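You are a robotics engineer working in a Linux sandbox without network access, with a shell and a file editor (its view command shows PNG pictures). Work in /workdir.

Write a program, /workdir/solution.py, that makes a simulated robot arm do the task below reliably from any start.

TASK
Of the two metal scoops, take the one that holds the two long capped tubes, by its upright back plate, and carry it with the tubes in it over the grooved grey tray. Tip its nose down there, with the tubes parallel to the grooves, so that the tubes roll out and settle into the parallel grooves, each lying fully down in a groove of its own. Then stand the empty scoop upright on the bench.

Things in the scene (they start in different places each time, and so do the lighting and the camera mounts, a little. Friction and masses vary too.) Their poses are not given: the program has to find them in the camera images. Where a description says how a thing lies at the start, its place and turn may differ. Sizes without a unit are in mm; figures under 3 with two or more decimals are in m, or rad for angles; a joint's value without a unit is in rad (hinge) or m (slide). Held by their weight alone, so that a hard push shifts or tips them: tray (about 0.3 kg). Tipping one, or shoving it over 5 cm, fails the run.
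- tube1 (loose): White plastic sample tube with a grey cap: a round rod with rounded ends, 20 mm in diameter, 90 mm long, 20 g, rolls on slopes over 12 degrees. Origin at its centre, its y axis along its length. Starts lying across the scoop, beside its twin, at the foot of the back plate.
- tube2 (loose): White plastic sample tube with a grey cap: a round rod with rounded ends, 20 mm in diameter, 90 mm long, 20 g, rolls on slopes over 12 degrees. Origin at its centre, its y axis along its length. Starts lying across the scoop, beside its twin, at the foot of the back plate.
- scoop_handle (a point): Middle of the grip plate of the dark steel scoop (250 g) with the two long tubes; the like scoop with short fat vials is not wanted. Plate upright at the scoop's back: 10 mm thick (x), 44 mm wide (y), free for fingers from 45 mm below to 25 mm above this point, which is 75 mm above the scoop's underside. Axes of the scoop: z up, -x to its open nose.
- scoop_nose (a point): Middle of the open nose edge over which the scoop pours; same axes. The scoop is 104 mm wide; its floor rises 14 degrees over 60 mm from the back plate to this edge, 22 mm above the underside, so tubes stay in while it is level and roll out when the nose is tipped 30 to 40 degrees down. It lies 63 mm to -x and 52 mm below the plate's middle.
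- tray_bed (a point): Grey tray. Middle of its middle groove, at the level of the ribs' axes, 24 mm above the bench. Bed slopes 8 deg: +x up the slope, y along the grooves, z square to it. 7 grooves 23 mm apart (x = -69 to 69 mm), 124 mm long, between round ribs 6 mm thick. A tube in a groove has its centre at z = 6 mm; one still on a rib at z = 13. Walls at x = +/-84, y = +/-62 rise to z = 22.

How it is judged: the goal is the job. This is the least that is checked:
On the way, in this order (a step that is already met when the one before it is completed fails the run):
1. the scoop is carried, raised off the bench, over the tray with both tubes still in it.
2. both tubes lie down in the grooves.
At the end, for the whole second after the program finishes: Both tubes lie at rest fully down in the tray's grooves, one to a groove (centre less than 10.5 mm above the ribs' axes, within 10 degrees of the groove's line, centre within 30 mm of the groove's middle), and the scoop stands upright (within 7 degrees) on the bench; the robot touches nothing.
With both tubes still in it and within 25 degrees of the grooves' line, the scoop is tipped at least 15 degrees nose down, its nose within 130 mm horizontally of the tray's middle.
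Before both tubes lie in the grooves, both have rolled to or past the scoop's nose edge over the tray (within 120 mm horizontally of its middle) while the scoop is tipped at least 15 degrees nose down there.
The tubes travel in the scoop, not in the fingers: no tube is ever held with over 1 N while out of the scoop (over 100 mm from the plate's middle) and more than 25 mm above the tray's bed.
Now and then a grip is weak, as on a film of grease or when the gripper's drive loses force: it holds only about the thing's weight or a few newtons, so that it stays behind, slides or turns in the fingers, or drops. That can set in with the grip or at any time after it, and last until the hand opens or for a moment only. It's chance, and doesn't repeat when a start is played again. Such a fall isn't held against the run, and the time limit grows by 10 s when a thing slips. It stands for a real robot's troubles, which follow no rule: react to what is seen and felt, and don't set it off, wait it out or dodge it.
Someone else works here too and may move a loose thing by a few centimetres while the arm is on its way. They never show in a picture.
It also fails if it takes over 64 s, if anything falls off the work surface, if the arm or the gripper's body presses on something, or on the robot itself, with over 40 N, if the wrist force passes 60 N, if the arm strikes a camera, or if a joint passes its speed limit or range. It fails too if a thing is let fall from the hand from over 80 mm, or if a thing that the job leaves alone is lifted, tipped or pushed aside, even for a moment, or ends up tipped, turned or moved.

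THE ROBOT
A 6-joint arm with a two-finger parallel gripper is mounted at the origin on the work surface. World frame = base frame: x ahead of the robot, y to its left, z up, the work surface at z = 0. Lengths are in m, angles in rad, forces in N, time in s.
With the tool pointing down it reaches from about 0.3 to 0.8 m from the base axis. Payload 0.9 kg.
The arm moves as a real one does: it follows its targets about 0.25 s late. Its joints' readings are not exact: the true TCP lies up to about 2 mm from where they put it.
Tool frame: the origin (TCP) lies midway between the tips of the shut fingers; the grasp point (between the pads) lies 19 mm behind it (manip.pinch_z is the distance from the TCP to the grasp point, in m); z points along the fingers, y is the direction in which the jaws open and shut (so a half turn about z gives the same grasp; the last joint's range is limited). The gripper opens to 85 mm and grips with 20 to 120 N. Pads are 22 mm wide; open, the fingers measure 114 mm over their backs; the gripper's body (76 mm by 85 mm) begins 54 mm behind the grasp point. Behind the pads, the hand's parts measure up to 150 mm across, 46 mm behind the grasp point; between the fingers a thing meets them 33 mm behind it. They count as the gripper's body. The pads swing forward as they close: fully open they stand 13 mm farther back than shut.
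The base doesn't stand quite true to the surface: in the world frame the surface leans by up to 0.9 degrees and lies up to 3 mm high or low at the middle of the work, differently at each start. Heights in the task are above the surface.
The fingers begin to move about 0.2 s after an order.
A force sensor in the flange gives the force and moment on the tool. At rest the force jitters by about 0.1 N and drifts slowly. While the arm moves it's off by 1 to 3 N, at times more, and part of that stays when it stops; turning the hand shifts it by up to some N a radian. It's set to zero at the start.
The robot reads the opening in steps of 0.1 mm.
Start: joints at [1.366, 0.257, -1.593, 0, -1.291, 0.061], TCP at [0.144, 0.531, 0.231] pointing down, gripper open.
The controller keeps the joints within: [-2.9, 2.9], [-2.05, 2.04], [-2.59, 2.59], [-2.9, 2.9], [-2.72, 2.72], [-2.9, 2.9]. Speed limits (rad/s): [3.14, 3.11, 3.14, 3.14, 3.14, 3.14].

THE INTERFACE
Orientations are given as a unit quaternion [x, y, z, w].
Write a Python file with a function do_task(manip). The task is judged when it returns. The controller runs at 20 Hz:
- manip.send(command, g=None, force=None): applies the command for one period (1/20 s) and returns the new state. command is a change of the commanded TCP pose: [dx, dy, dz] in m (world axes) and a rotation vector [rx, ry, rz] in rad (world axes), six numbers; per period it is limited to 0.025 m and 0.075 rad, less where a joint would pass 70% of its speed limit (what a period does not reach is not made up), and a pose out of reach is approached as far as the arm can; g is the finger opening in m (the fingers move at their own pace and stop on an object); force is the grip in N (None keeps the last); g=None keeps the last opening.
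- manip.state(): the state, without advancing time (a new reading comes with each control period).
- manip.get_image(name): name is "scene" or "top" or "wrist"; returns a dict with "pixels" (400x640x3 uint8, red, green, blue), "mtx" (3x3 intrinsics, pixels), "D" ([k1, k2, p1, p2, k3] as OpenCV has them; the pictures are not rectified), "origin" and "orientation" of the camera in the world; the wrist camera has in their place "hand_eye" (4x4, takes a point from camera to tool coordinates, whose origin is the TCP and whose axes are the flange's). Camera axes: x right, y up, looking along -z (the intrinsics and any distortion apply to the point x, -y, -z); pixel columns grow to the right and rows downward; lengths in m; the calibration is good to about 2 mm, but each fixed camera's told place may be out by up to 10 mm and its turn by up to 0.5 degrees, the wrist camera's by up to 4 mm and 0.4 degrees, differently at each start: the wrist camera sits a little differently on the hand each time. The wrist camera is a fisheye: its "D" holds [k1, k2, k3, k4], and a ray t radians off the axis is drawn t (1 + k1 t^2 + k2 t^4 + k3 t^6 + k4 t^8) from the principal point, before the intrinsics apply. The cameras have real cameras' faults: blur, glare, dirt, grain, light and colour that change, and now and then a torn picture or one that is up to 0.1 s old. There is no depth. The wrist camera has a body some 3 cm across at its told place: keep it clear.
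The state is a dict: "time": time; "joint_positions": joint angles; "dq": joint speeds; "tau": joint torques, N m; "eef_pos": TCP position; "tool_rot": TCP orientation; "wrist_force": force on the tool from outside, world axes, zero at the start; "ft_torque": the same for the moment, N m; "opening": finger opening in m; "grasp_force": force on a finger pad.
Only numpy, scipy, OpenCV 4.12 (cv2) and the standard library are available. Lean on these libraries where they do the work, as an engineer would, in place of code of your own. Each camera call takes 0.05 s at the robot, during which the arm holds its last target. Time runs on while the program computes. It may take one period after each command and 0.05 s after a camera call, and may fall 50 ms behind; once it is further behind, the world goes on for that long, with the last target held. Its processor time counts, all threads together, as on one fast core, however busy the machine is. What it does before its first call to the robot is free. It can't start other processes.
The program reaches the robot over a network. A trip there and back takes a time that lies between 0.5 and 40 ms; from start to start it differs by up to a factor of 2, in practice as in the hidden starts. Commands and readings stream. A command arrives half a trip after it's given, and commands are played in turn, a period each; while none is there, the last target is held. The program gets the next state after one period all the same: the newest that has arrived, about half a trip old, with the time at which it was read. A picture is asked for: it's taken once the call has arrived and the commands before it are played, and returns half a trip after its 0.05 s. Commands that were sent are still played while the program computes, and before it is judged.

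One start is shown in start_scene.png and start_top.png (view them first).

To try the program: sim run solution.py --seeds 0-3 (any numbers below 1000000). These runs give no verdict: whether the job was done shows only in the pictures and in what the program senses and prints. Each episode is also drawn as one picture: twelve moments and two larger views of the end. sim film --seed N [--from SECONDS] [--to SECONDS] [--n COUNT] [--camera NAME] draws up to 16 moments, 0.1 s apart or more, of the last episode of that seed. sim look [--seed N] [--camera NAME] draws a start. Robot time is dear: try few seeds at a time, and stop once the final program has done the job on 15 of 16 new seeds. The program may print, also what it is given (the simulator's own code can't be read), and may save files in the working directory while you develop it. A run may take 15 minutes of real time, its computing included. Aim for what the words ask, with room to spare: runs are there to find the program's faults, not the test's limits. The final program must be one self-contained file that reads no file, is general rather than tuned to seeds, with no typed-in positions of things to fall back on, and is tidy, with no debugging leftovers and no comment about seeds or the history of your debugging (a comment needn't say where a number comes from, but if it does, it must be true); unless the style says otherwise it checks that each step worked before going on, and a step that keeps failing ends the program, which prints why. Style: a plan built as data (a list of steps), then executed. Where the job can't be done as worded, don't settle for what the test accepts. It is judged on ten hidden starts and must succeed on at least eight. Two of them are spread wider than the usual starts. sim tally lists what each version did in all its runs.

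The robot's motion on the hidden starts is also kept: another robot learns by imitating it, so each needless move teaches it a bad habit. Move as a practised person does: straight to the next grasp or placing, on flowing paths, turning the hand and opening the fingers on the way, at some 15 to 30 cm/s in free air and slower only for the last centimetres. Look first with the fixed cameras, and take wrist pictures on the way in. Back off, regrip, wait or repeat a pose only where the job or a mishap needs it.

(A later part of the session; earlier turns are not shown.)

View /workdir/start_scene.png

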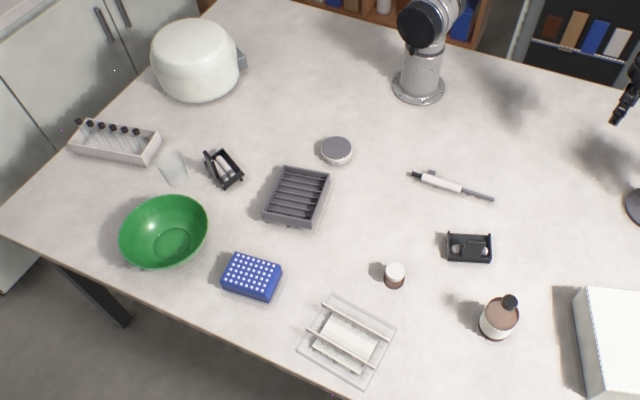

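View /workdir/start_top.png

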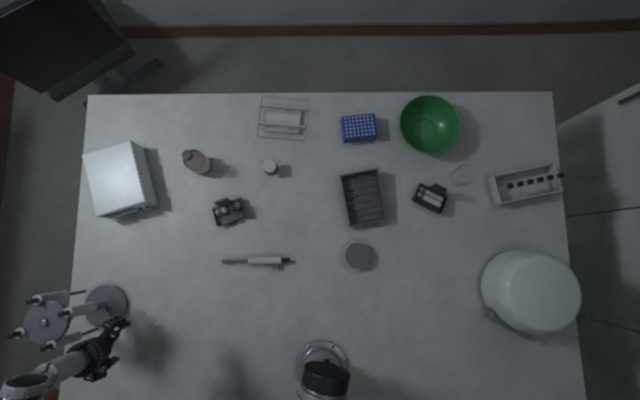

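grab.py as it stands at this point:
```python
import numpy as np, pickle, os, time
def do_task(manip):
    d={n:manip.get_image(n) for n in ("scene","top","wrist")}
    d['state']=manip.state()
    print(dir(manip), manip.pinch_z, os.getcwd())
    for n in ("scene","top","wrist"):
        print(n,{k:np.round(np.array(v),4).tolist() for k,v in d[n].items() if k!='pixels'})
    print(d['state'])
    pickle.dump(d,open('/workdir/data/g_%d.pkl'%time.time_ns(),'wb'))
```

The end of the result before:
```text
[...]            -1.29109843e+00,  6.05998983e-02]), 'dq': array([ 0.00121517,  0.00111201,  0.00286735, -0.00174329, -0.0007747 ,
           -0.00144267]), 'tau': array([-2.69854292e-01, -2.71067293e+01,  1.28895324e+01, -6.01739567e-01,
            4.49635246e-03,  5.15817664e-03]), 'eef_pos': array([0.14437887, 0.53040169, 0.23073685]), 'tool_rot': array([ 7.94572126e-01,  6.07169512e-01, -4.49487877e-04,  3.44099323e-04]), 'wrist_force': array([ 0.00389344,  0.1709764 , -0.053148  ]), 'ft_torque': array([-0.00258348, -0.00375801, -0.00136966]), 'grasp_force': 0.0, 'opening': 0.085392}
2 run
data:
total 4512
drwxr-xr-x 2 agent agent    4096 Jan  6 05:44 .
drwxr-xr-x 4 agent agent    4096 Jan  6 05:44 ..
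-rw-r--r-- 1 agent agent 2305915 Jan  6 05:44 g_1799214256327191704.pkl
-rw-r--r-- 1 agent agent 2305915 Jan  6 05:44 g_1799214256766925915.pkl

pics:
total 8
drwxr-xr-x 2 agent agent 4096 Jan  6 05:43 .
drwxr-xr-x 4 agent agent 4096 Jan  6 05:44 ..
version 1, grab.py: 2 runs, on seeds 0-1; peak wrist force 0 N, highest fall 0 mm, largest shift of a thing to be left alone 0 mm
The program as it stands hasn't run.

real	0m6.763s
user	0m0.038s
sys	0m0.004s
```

```bash
cd /workdir; sim look --seed 2; sim look --seed 2 --camera wrist; ls -la pics . ; sed -i '/print/d; /for n in ("scene","top","wrist"):$/d' grab.py; cat grab.py; sim run grab.py --seeds 2-15 | tail -3
```

```text
picture: /workdir/pics/look_1.png
picture: /workdir/pics/look_2.png
.:
total 528
drwxr-xr-x  4 agent agent   4096 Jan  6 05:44 .
drwxr-xr-x 23 root  root    4096 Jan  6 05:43 ..
drwxr-xr-x  2 agent agent   4096 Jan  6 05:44 data
-rw-r--r--  1 agent agent    421 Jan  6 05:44 grab.py
drwxr-xr-x  2 agent agent   4096 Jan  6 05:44 pics
-rw-r--r--  1 agent agent 281090 Jan  1  1970 start_scene.png
-rw-r--r--  1 agent agent 236393 Jan  1  1970 start_top.png

pics:
total 624
drwxr-xr-x 2 agent agent   4096 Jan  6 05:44 .
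drwxr-xr-x 4 agent agent   4096 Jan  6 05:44 ..
-rw-r--r-- 1 agent agent 273329 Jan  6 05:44 look_1.png
-rw-r--r-- 1 agent agent 354875 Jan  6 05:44 look_2.png
import numpy as np, pickle, os, time
def do_task(manip):
    d={n:manip.get_image(n) for n in ("scene","top","wrist")}
    d['state']=manip.state()
    pickle.dump(d,open('/workdir/data/g_%d.pkl'%time.time_ns(),'wb'))
seed 15: ran (1.46 s)
  peaks (forces smoothed over 0.04 s; joint_speed as a share of its limit): {'wrist_N': 0.07, 'joint_speed': 0.0}
14 run
```

```bash
cd /workdir; cat > mont.py <<'E'
import pickle,glob,cv2,numpy as np,os
fs=sorted(glob.glob('data/g_*.pkl'))
for i,f in enumerate(fs): os.rename(f,'data/s%d.pkl'%i)
D=[pickle.load(open('data/s%d.pkl'%i,'rb')) for i in range(16)]
for n in ('top','scene'):
  for h in (0,1):
    ims=[d[n]['pixels'][:,:,::-1] for d in D[h*8:h*8+8]]+[D[h]['wrist']['pixels'][:,:,::-1]]
    cv2.imwrite('pics/m_%s%d.png'%(n,h),np.vstack([np.hstack(ims[i*3:i*3+3]) for i in range(3)]))
E
python3 mont.py
```

View /workdir/pics/m_top0.png

View /workdir/pics/m_scene0.png

View /workdir/pics/m_top1.png

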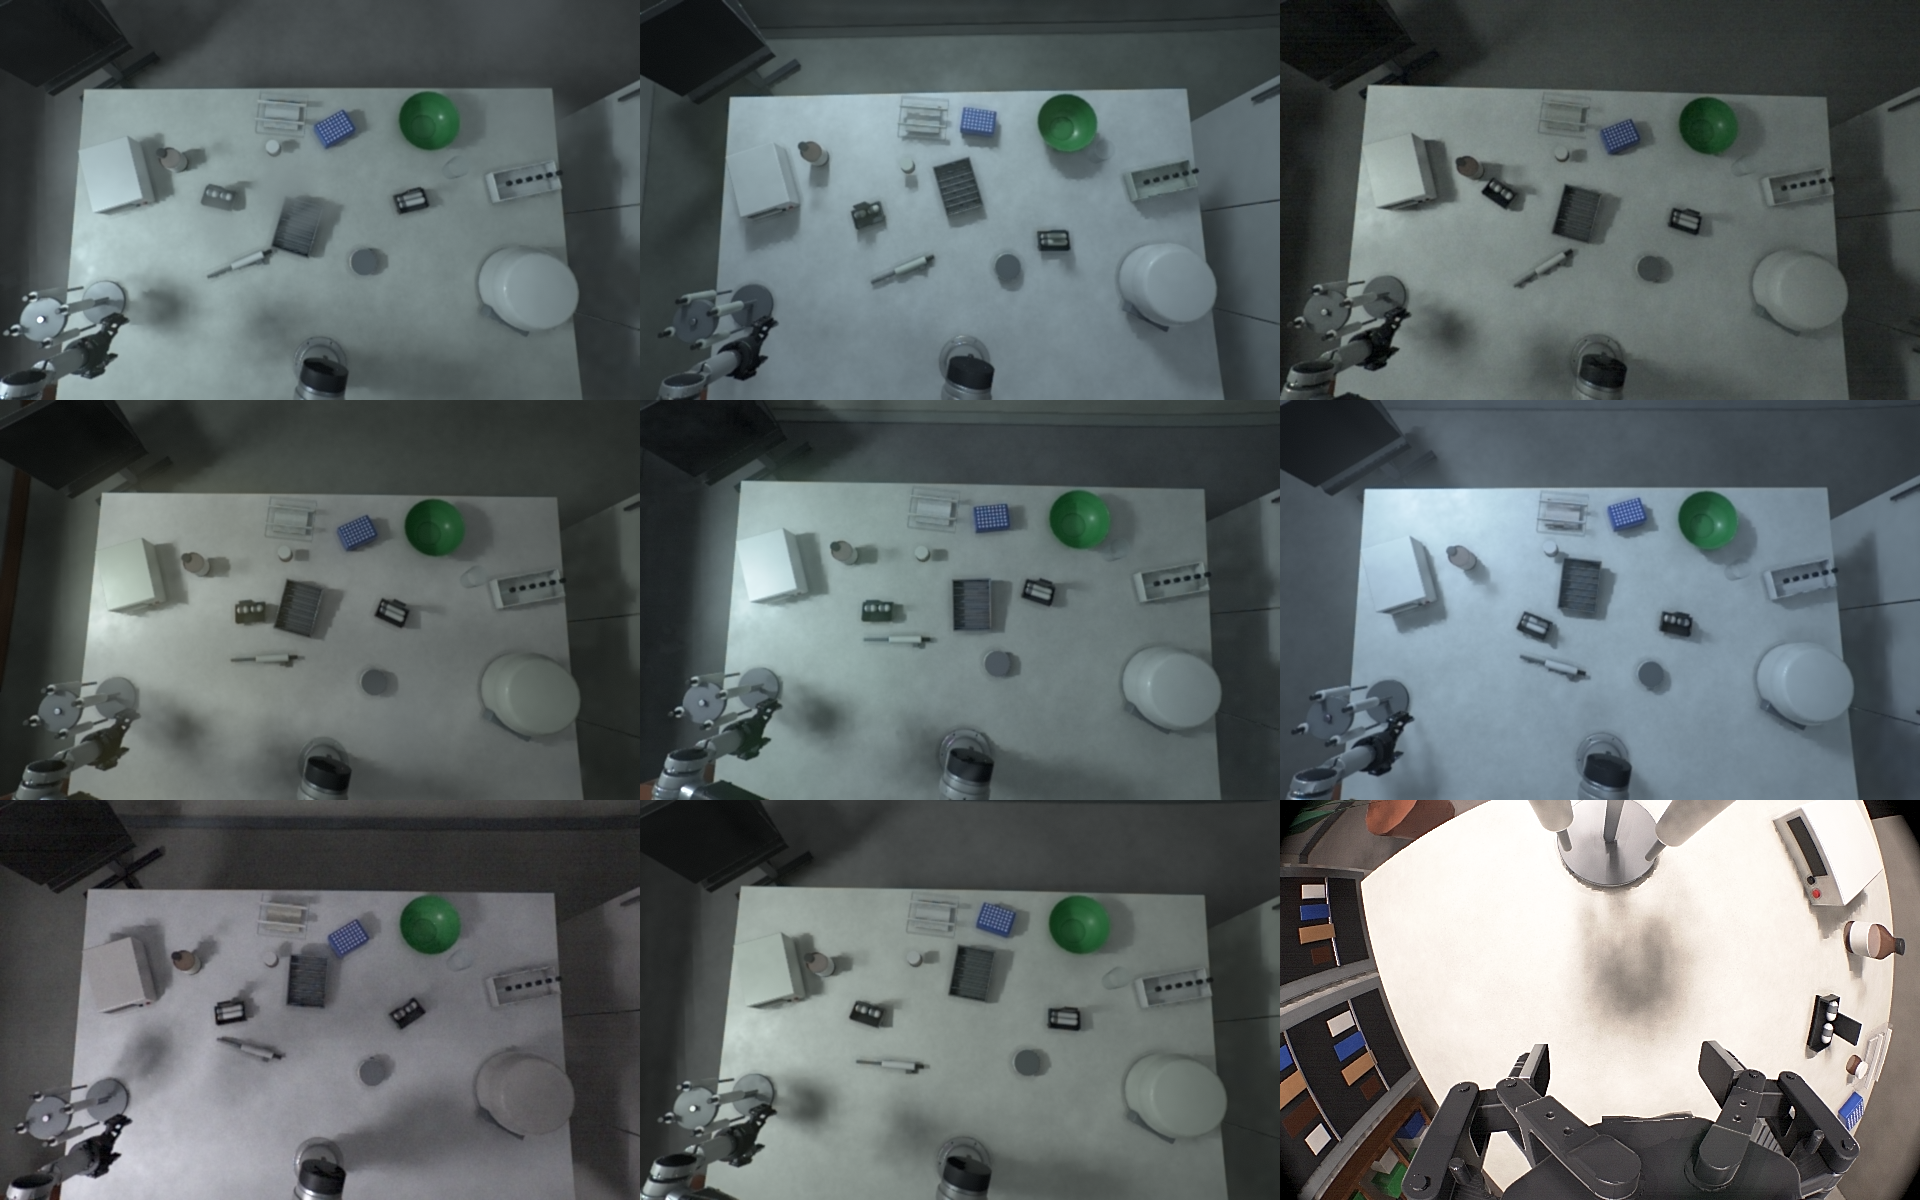

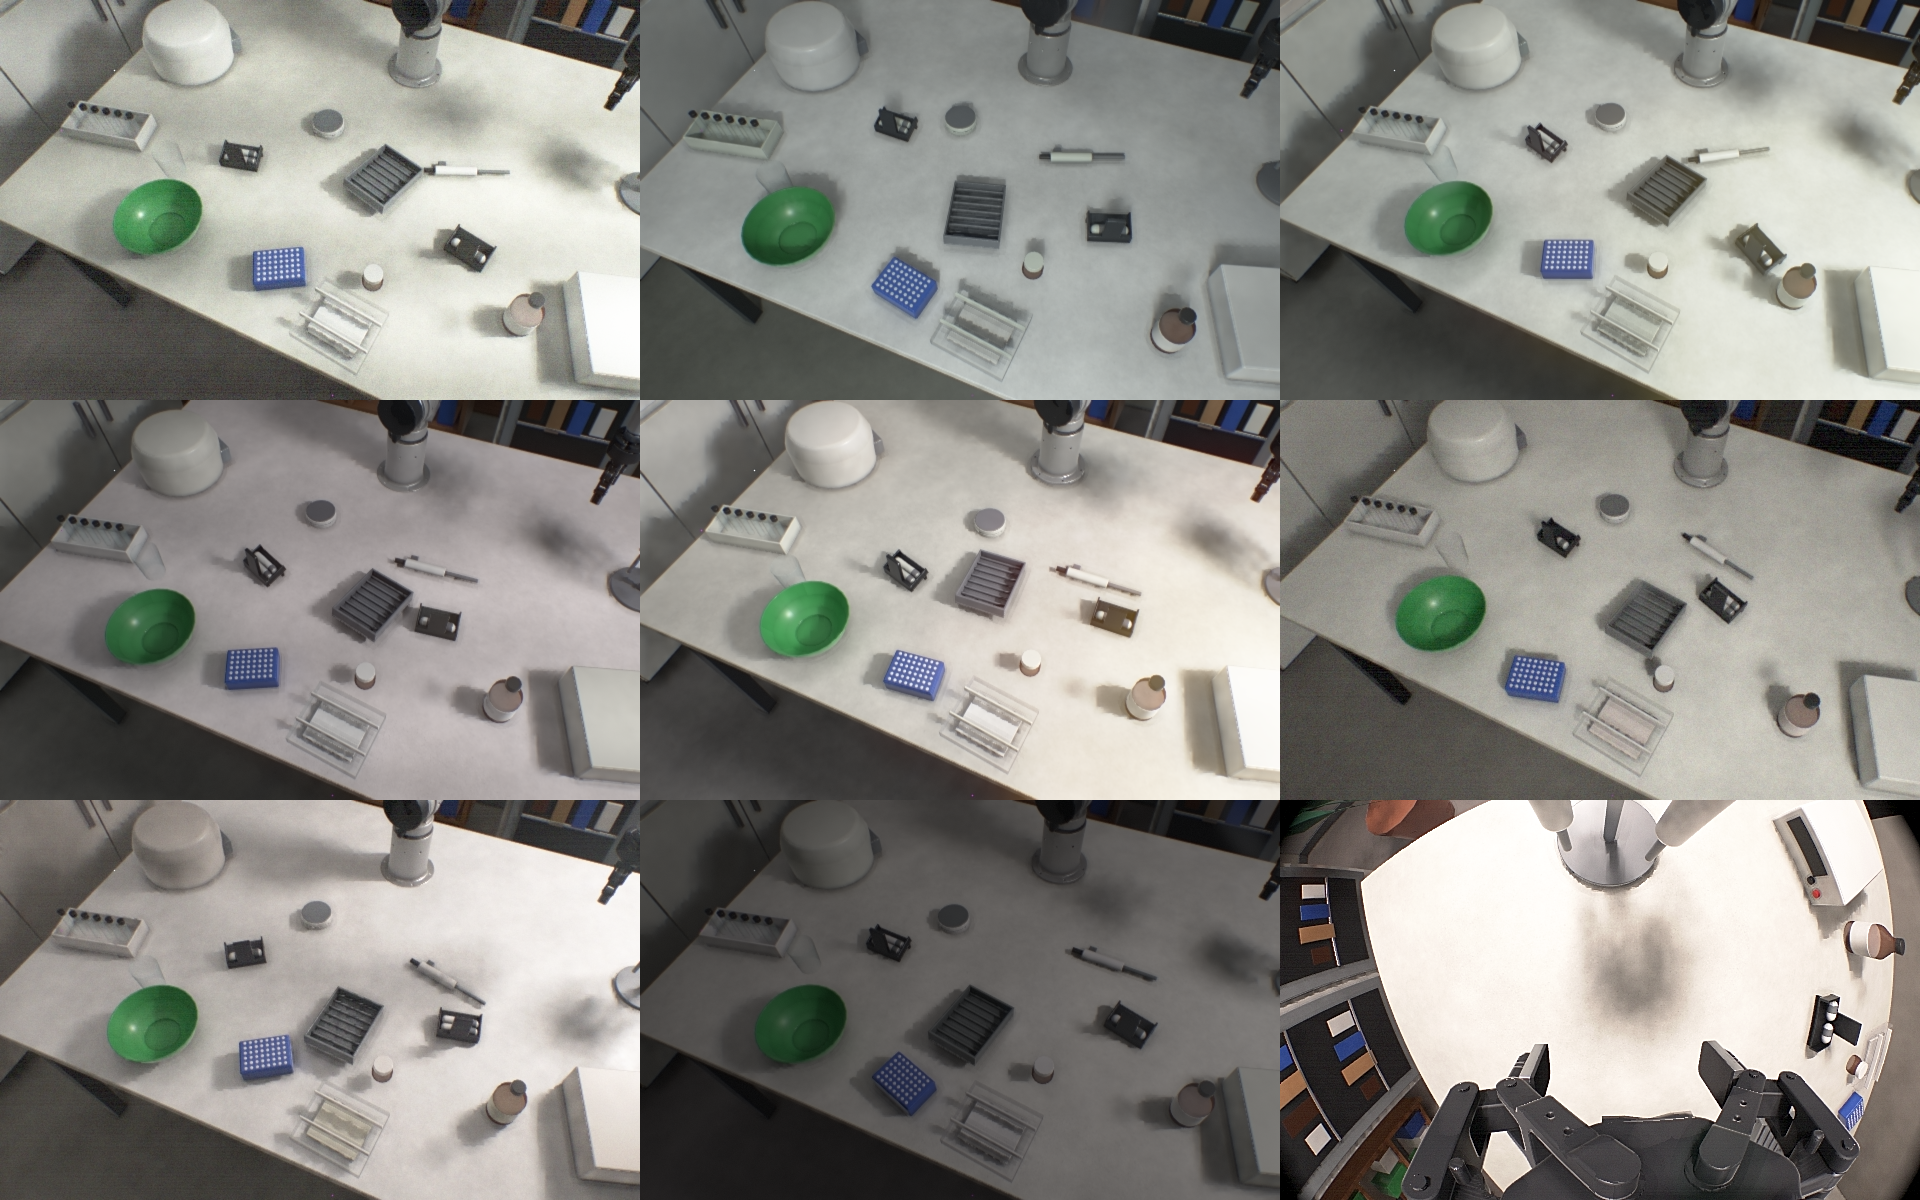

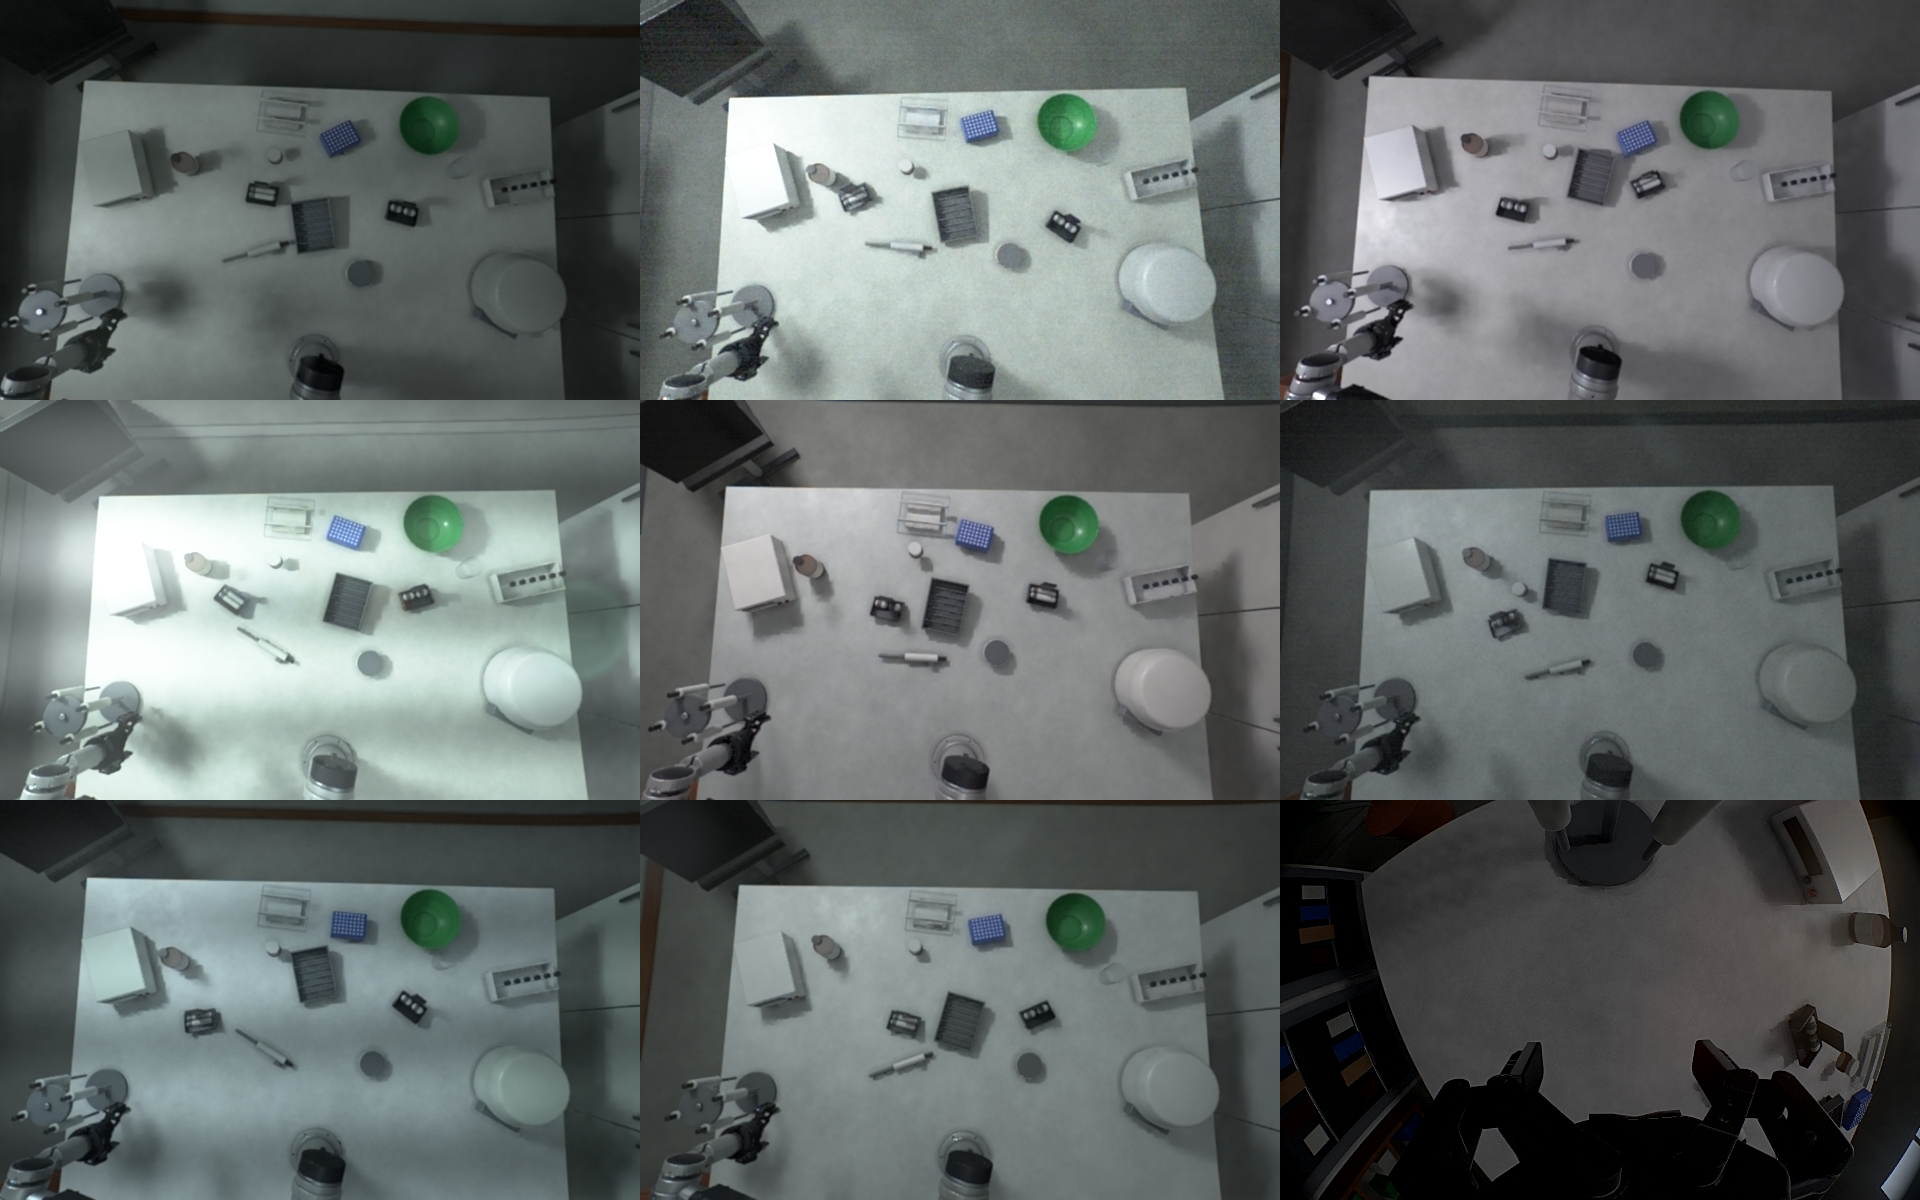

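```bash
cd /workdir; cat > u.py <<'E'
import pickle,cv2,numpy as np
from scipy.spatial.transform import Rotation as R
def load(i): return pickle.load(open('data/s%d.pkl'%i,'rb'))
def proj(im,P):
    Rc=R.from_quat(im['orientation']).as_matrix()
    p=(P-np.array(im['origin']))@Rc*[1,-1,-1]
    x=p[...,:2]/p[...,2:]; r2=(x**2).sum(-1,keepdims=True); D=im['D']
    x=x*(1+D[0]*r2+D[1]*r2**2); K=np.array(im['mtx'])
    return x*[K[0,0],K[1,1]]+K[:2,2]
def ortho(im,z,x0=.3,x1=.8,y0=-.5,y1=.5,s=.001):
    X,Y=np.meshgrid(np.arange(x1,x0,-s),np.arange(y1,y0,-s),indexing='ij')
    uv=proj(im,np.dstack([X,Y,X*0+z])).astype(np.float32)
    o=cv2.remap(im['pixels'],uv[...,0],uv[...,1],cv2.INTER_CUBIC)[:,:,::-1].astype(float)
    return np.clip(o*190/np.median(o),0,255).astype(np.uint8)
E
python3 -c "
from u import *
cv2.imwrite('pics/o.png',np.vstack([np.hstack([ortho(load(i)[n],.02,.35,.75,-.48,.48) for n in ('top','scene')]) for i in (0,5,9)]))"
```

View /workdir/pics/o.png

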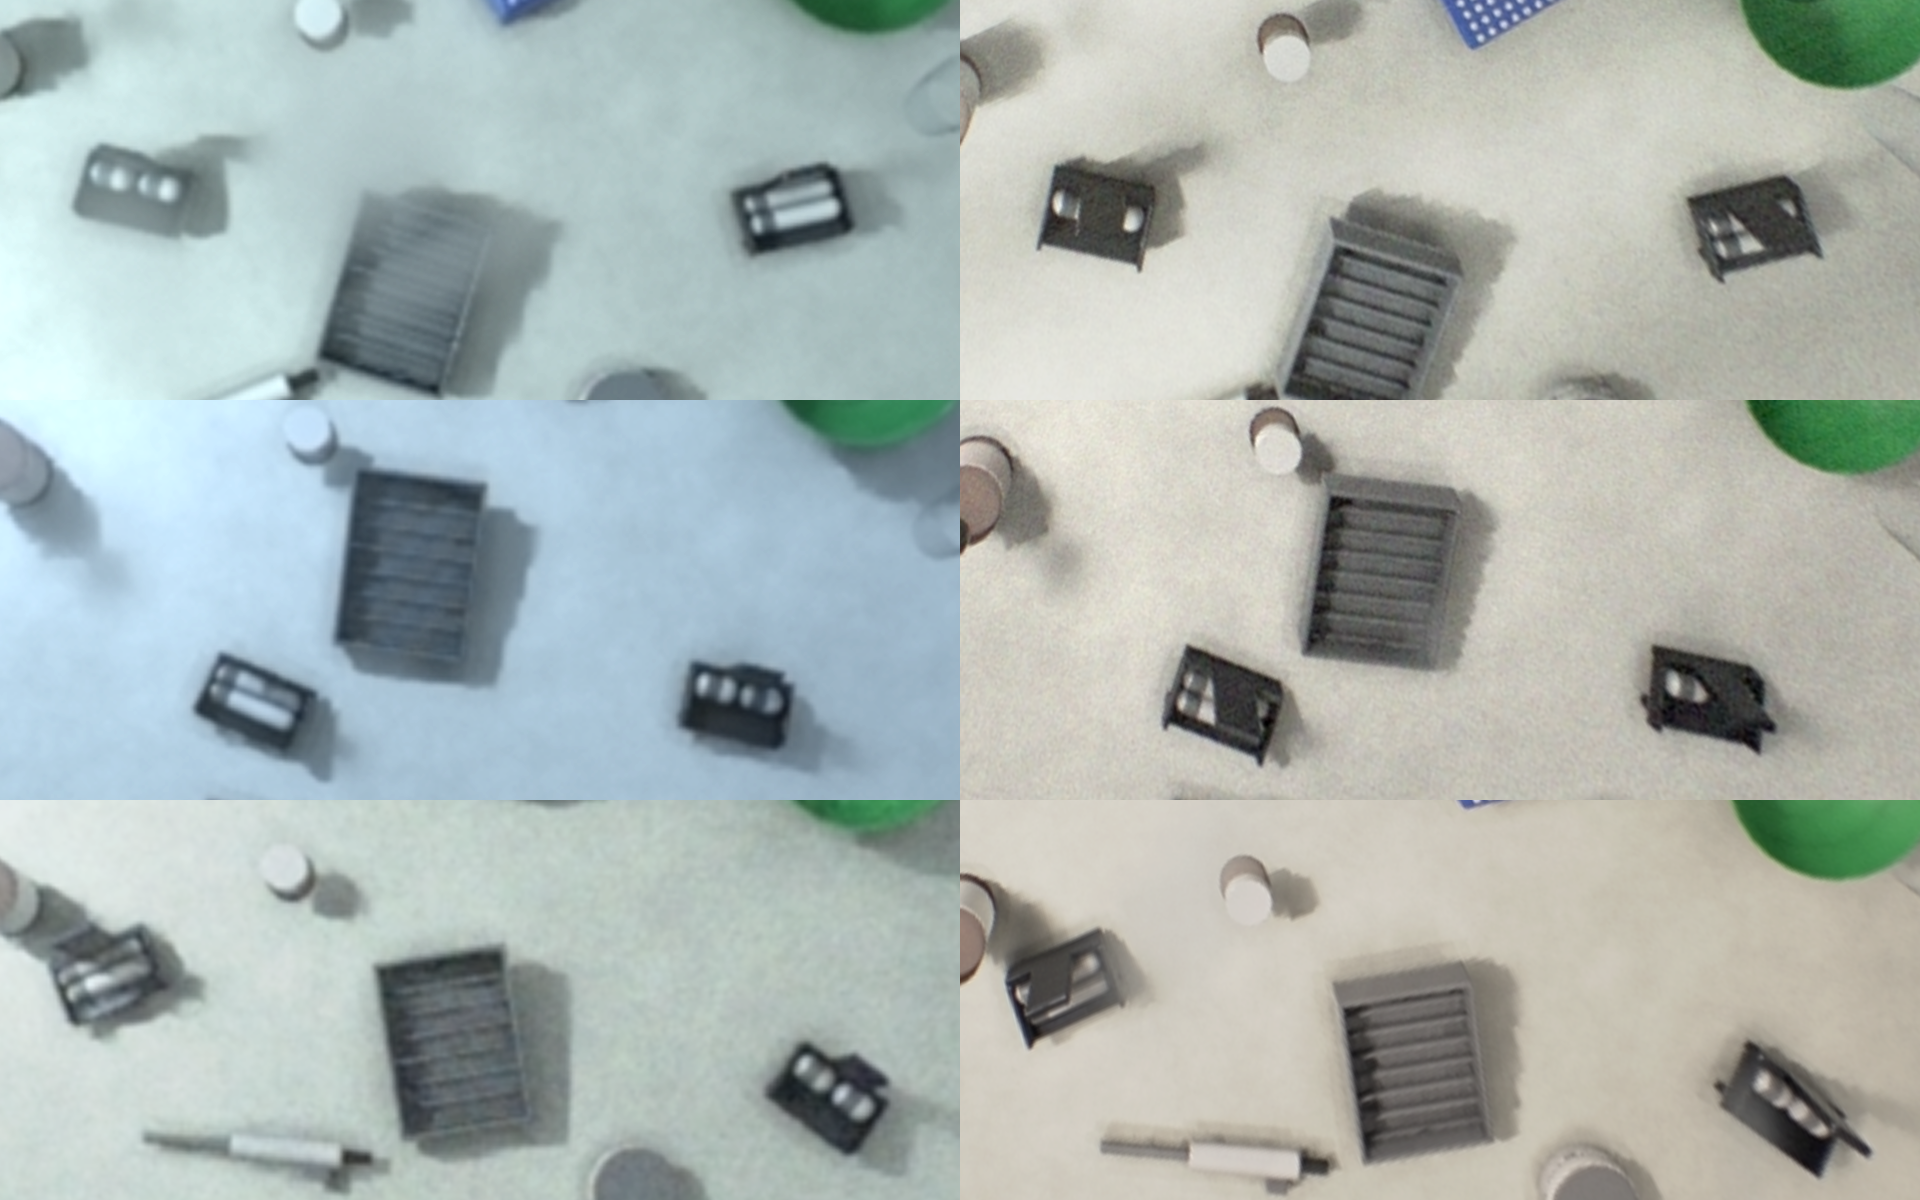

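```bash
cd /workdir; cat > survey.py <<'E'
import numpy as np, pickle, time
from scipy.spatial.transform import Rotation as R
def down(yaw): return R.from_euler('z',yaw)*R.from_euler('x',np.pi)
def do_task(m):
    s=m.state(); c=[s['eef_pos'].copy(),R.from_quat(s['tool_rot'])]; log=[]; ims=[]
    def go(p,r,g=None,v=.25):
        p=np.array(p,float); d=p-c[0]; w=(r*c[1].inv()).as_rotvec()
        n=int(max(np.linalg.norm(d)/v,np.linalg.norm(w)/.8,.4)*1.3*20)
        t=np.linspace(0,1,n+1); u=np.diff(3*t**2-2*t**3); p0=c[0].copy();acc=0
        for k in u:
            acc+=k; s=m.send(np.r_[d*k,w*k],g); s=dict(s); s['cmd']=p0+d*acc; log.append(s)
        c[:]=p,r
        for i in range(10):
            s=dict(m.send(np.zeros(6))); s['cmd']=p; log.append(s)
        ims.append((m.get_image('wrist'),m.state()))
        print(np.round(m.state()['eef_pos']-p,4),np.round(m.state()['joint_positions'],2),np.round(m.state()['wrist_force'],2))
    S=np.array([.545,-.315,0]);T=np.array([.455,.07,0])
    go(T+[0,0,.2],down(1.3))
    go(T+[0,0,.11],down(1.25),g=.05)
    go(T+[-.1,0,.13],R.from_euler('y',-.6)*down(1.25))
    go(T+[0,.1,.13],R.from_euler('x',-.5)*down(1.25))
    go(T+[0,-.14,.13],R.from_euler('x',.5)*down(1.25))
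    go(S+[0,0,.2],down(1.5))
    go(S+[0,0,.125],down(1.5))
    go(S+[-.12,0,.09],R.from_euler('y',-.7)*down(1.5))
    go(S+[-.15,0,.05],R.from_euler('y',-1.0)*down(0))
    go(S+[-.03,.15,.09],R.from_euler('x',-.7)*down(1.2))
    go(S+[0,0,.15],down(0))
    go(S+[0.07,0,.14],R.from_euler('y',.4)*down(0))
    pickle.dump((log,ims),open('/workdir/data/survey.pkl','wb'))
E
sim run survey.py --seeds 0; python3 -c "
from u import *
log,ims=pickle.load(open('data/survey.pkl','rb'))
a=[i['pixels'][:,:,::-1] for i,s in ims]
cv2.imwrite('pics/o.png',np.vstack([np.hstack(a[i*3:i*3+3]) for i in range(4)]))"
```

View /workdir/pics/o.png

```text
seed 0: ran (26.39 s)
  peaks (forces smoothed over 0.04 s; joint_speed as a share of its limit): {'wrist_N': 1.06, 'joint_speed': 0.63}
  printed:
    [-0.0002  0.0007  0.0006] [ 0.23  0.07 -1.88  0.   -1.19 -1.07] [-0.72  0.12  0.01]
    [0.0005 0.0005 0.0018] [ 0.23  0.18 -1.97  0.   -0.99 -1.03] [ 0.33  0.04 -0.57]
    [0.0242 0.0046 0.0172] [ 0.46 -0.44 -2.59 -0.5  -0.53 -0.42] [ 0.55 -0.21  0.25]
    [0.0242 0.0048 0.0187] [ 0.64  0.44 -1.66 -0.39 -1.38 -0.47] [ 0.62 -0.72 -4.28]
    [0.0243 0.0061 0.0184] [-0.36  0.33 -1.73  0.47 -1.32 -1.79] [ 0.06 -0.52  4.1 ]
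    [0.024  0.0058 0.0181] [-0.44  0.52 -1.28 -0.02 -1.37 -1.93] [-1.63  0.27 -0.94]
    [0.0245 0.0051 0.0192] [-0.44  0.57 -1.36 -0.02 -1.23 -1.93] [-1.5  -0.07 -0.03]
    [0.033  0.011  0.0318] [-0.79  0.14 -2.08  0.83 -0.59 -2.9 ] [-1.13  0.09 -1.04]
    [0.033  0.0108 0.0327] [-1.1   0.34 -2.19  1.5  -0.88 -2.33] [ 2.87 -7.88  5.9 ]
    [0.0328 0.0106 0.0327] [ 0.11  0.49 -1.78 -0.75 -1.17 -0.64] [-0.12 -2.22 -4.75]
    [0.0329 0.0112 0.0326] [-0.45  0.57 -1.28  0.04 -1.34 -0.45] [ 6.27 -6.51 -0.65]
    [0.0321 0.0095 0.0327] [-0.36  1.14 -0.41 -0.09 -2.   -0.35] [ 5.05 -6.6  -4.18]
seed 0 drawn, picture: /workdir/pics/film_17_0.png
1 run
```

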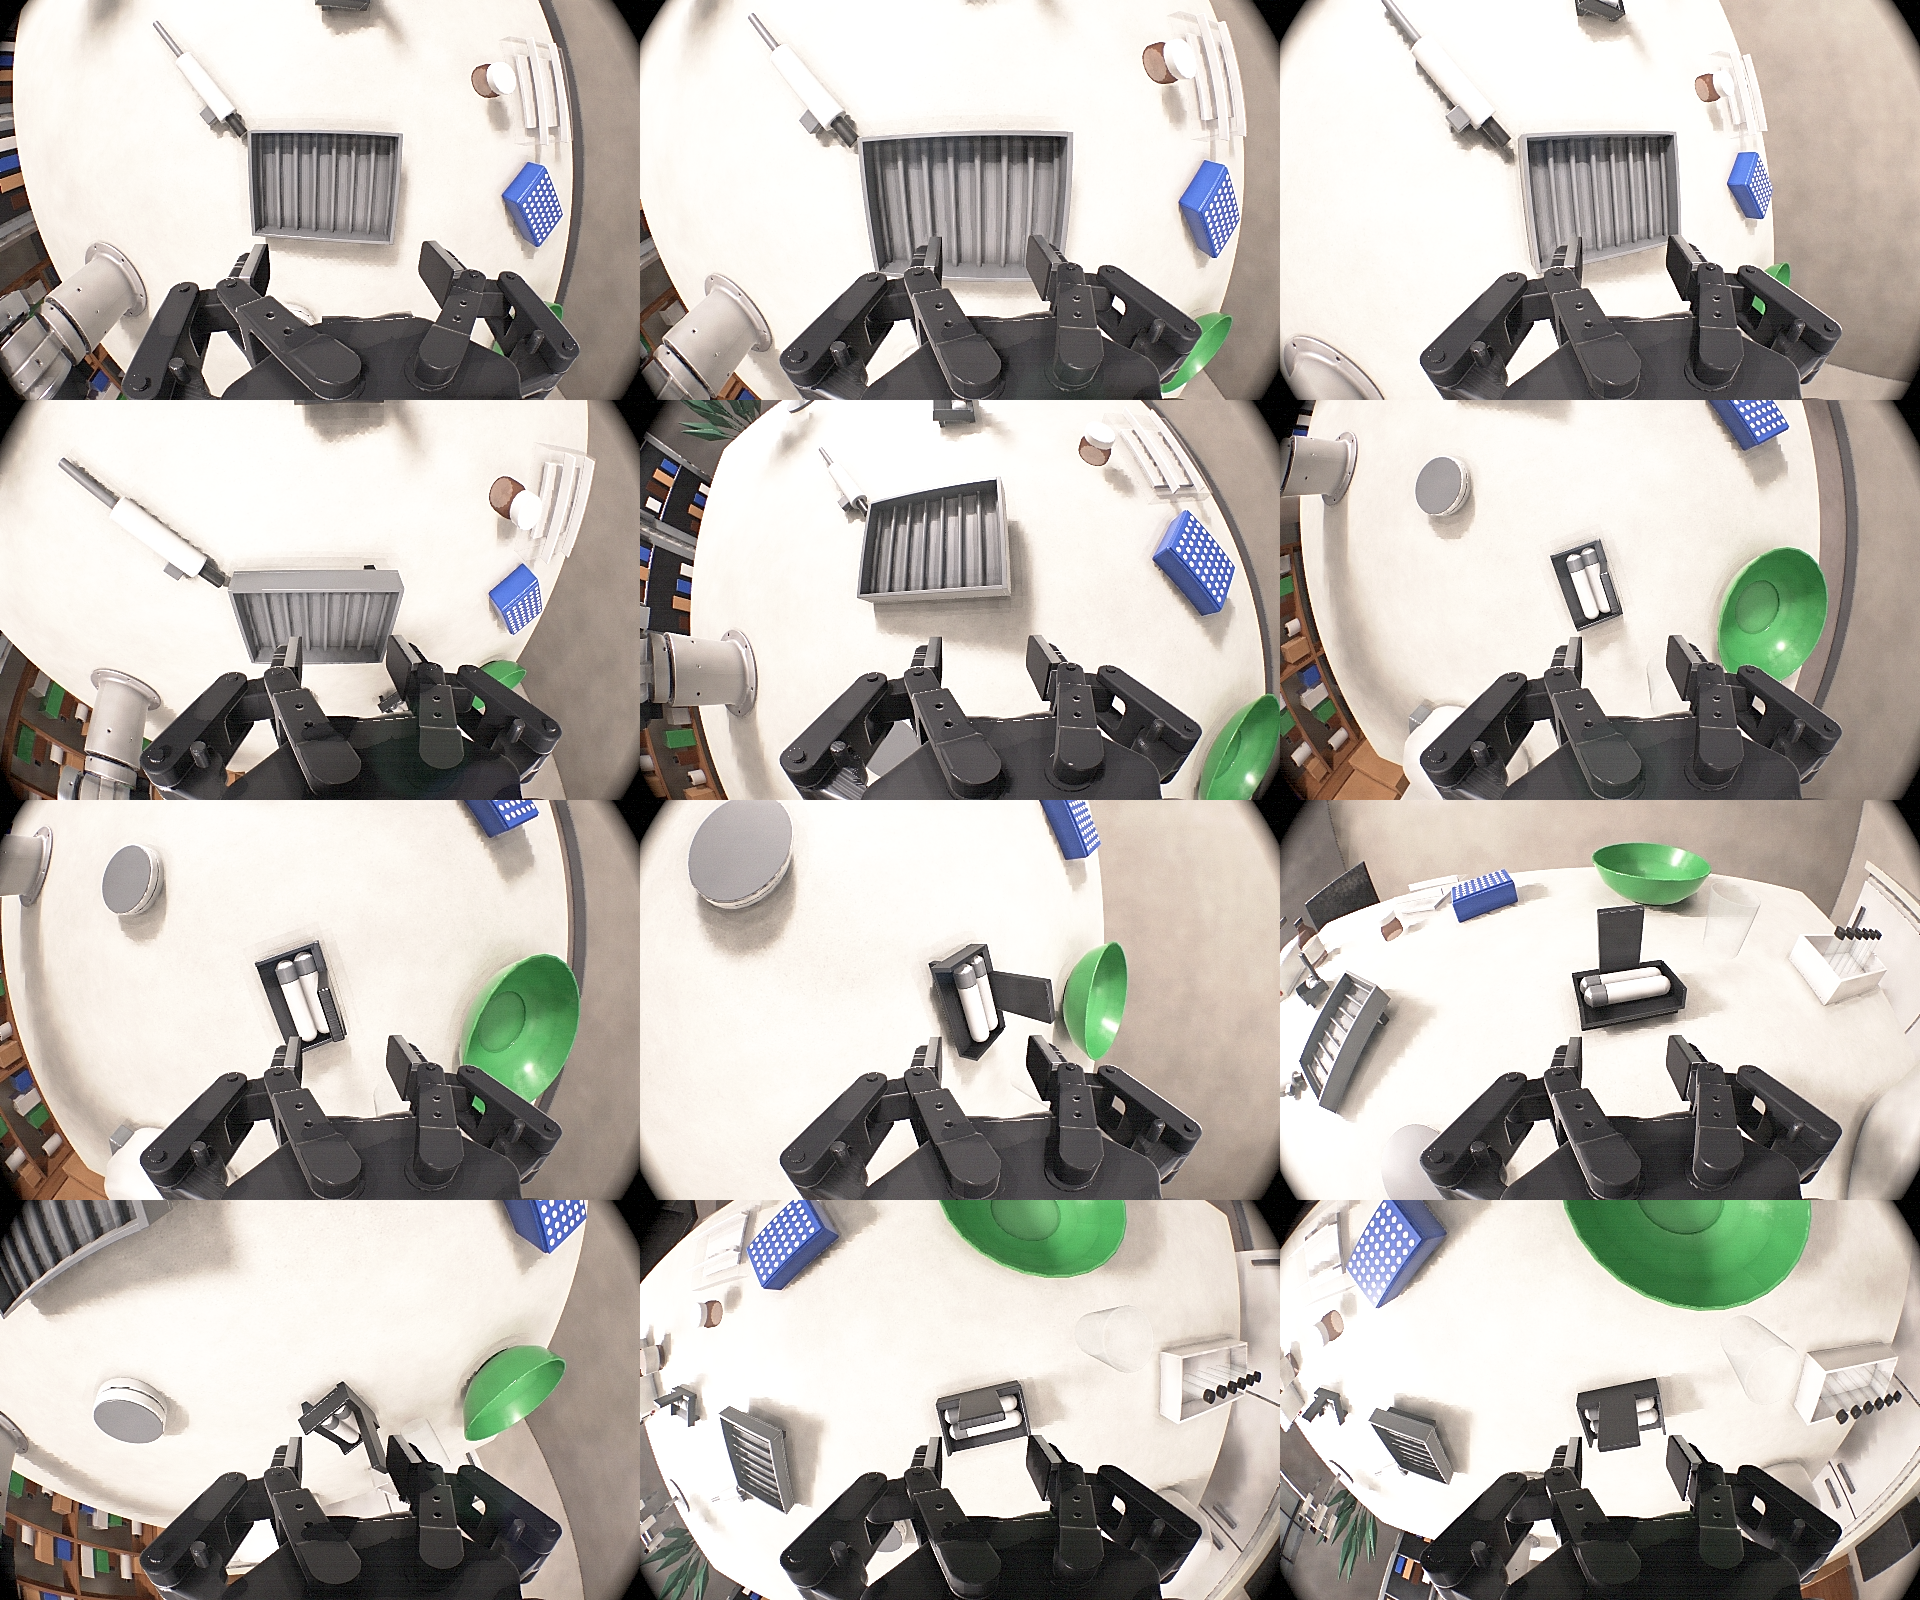

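```bash
cd /workdir; python3 -c "
from u import *
log,ims=pickle.load(open('data/survey.pkl','rb'))
a=[i['pixels'][:,:,::-1] for i,s in ims]
def crop(i,x,y,w=80,k=4):
    c=cv2.resize(a[i][y-w:y+w,x-w:x+w],None,fx=k,fy=k,interpolation=cv2.INTER_CUBIC)
    return (255*(c/255.)**.6).astype(np.uint8)
cv2.imwrite('pics/o.png',np.vstack([np.hstack([crop(6,300,200),crop(7,350,200),crop(8,350,170)]),np.hstack([crop(9,345,220),crop(10,345,215),crop(8,80,240)])]))
"
cat > kin.py <<'E'
from u import *
from scipy.optimize import least_squares
log,ims=pickle.load(open('data/survey.pkl','rb'))
Q=np.array([s['joint_positions'] for s in log])[::3];P=np.array([s['eef_pos'] for s in log])[::3];RR=R.from_quat([s['tool_rot'] for s in log])[::3]
import itertools
def fk(x,Q,ax):
    r=R.identity(len(Q));p=np.zeros((len(Q),3))
    for j in range(6):
        p=p+r.apply(x[3*j:3*j+3]); r=r*R.from_rotvec(Q[:,j:j+1]*ax[j])
    return p+r.apply(x[18:21]), r*R.from_rotvec(x[21:24])
best=[]
for s in itertools.product([1,-1],repeat=5):
    ax=np.array([[0,0,1],[0,s[0],0],[0,s[1],0],[0,0,s[2]],[0,s[3],0],[0,0,s[4]]],float)
    r=fk(np.zeros(24),Q,ax)[1].inv()*RR
    best.append(((r*r.mean().inv()).magnitude().max(),s,r.mean().as_rotvec(),ax))
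best.sort(key=lambda b:b[0]);print([b[:3] for b in best[:3]])
ax=best[0][3]
f=lambda x:np.r_[(fk(np.r_[x,0,0,0],Q,ax)[0]-P).ravel(),1e-4*x]
o=least_squares(f,np.zeros(21));print(np.round(o.x.reshape(-1,3),4),np.abs(o.fun).max())
E
python3 kin.py
```

View /workdir/pics/o.png

```text
[(np.float64(8.183046796571491e-16), (1, -1, 1, -1, 1), array([9.39948505e-19, 6.97573700e-16, 3.14159265e+00])), (np.float64(1.4309526103610788), (-1, 1, -1, -1, -1), array([-2.35921175,  0.08617795,  0.4746021 ])), (np.float64(1.512717507091618), (1, 1, -1, 1, 1), array([ 0.05619668,  0.61422733, -2.98237785]))]
[[ 0.     -0.      0.1353]
 [ 0.      0.0042  0.1353]
 [-0.      0.0042  0.4097]
 [-0.      0.0042  0.2314]
 [ 0.     -0.0229  0.2314]
 [-0.     -0.023   0.1539]
 [-0.      0.      0.1539]] 4.097499983673723e-05
```

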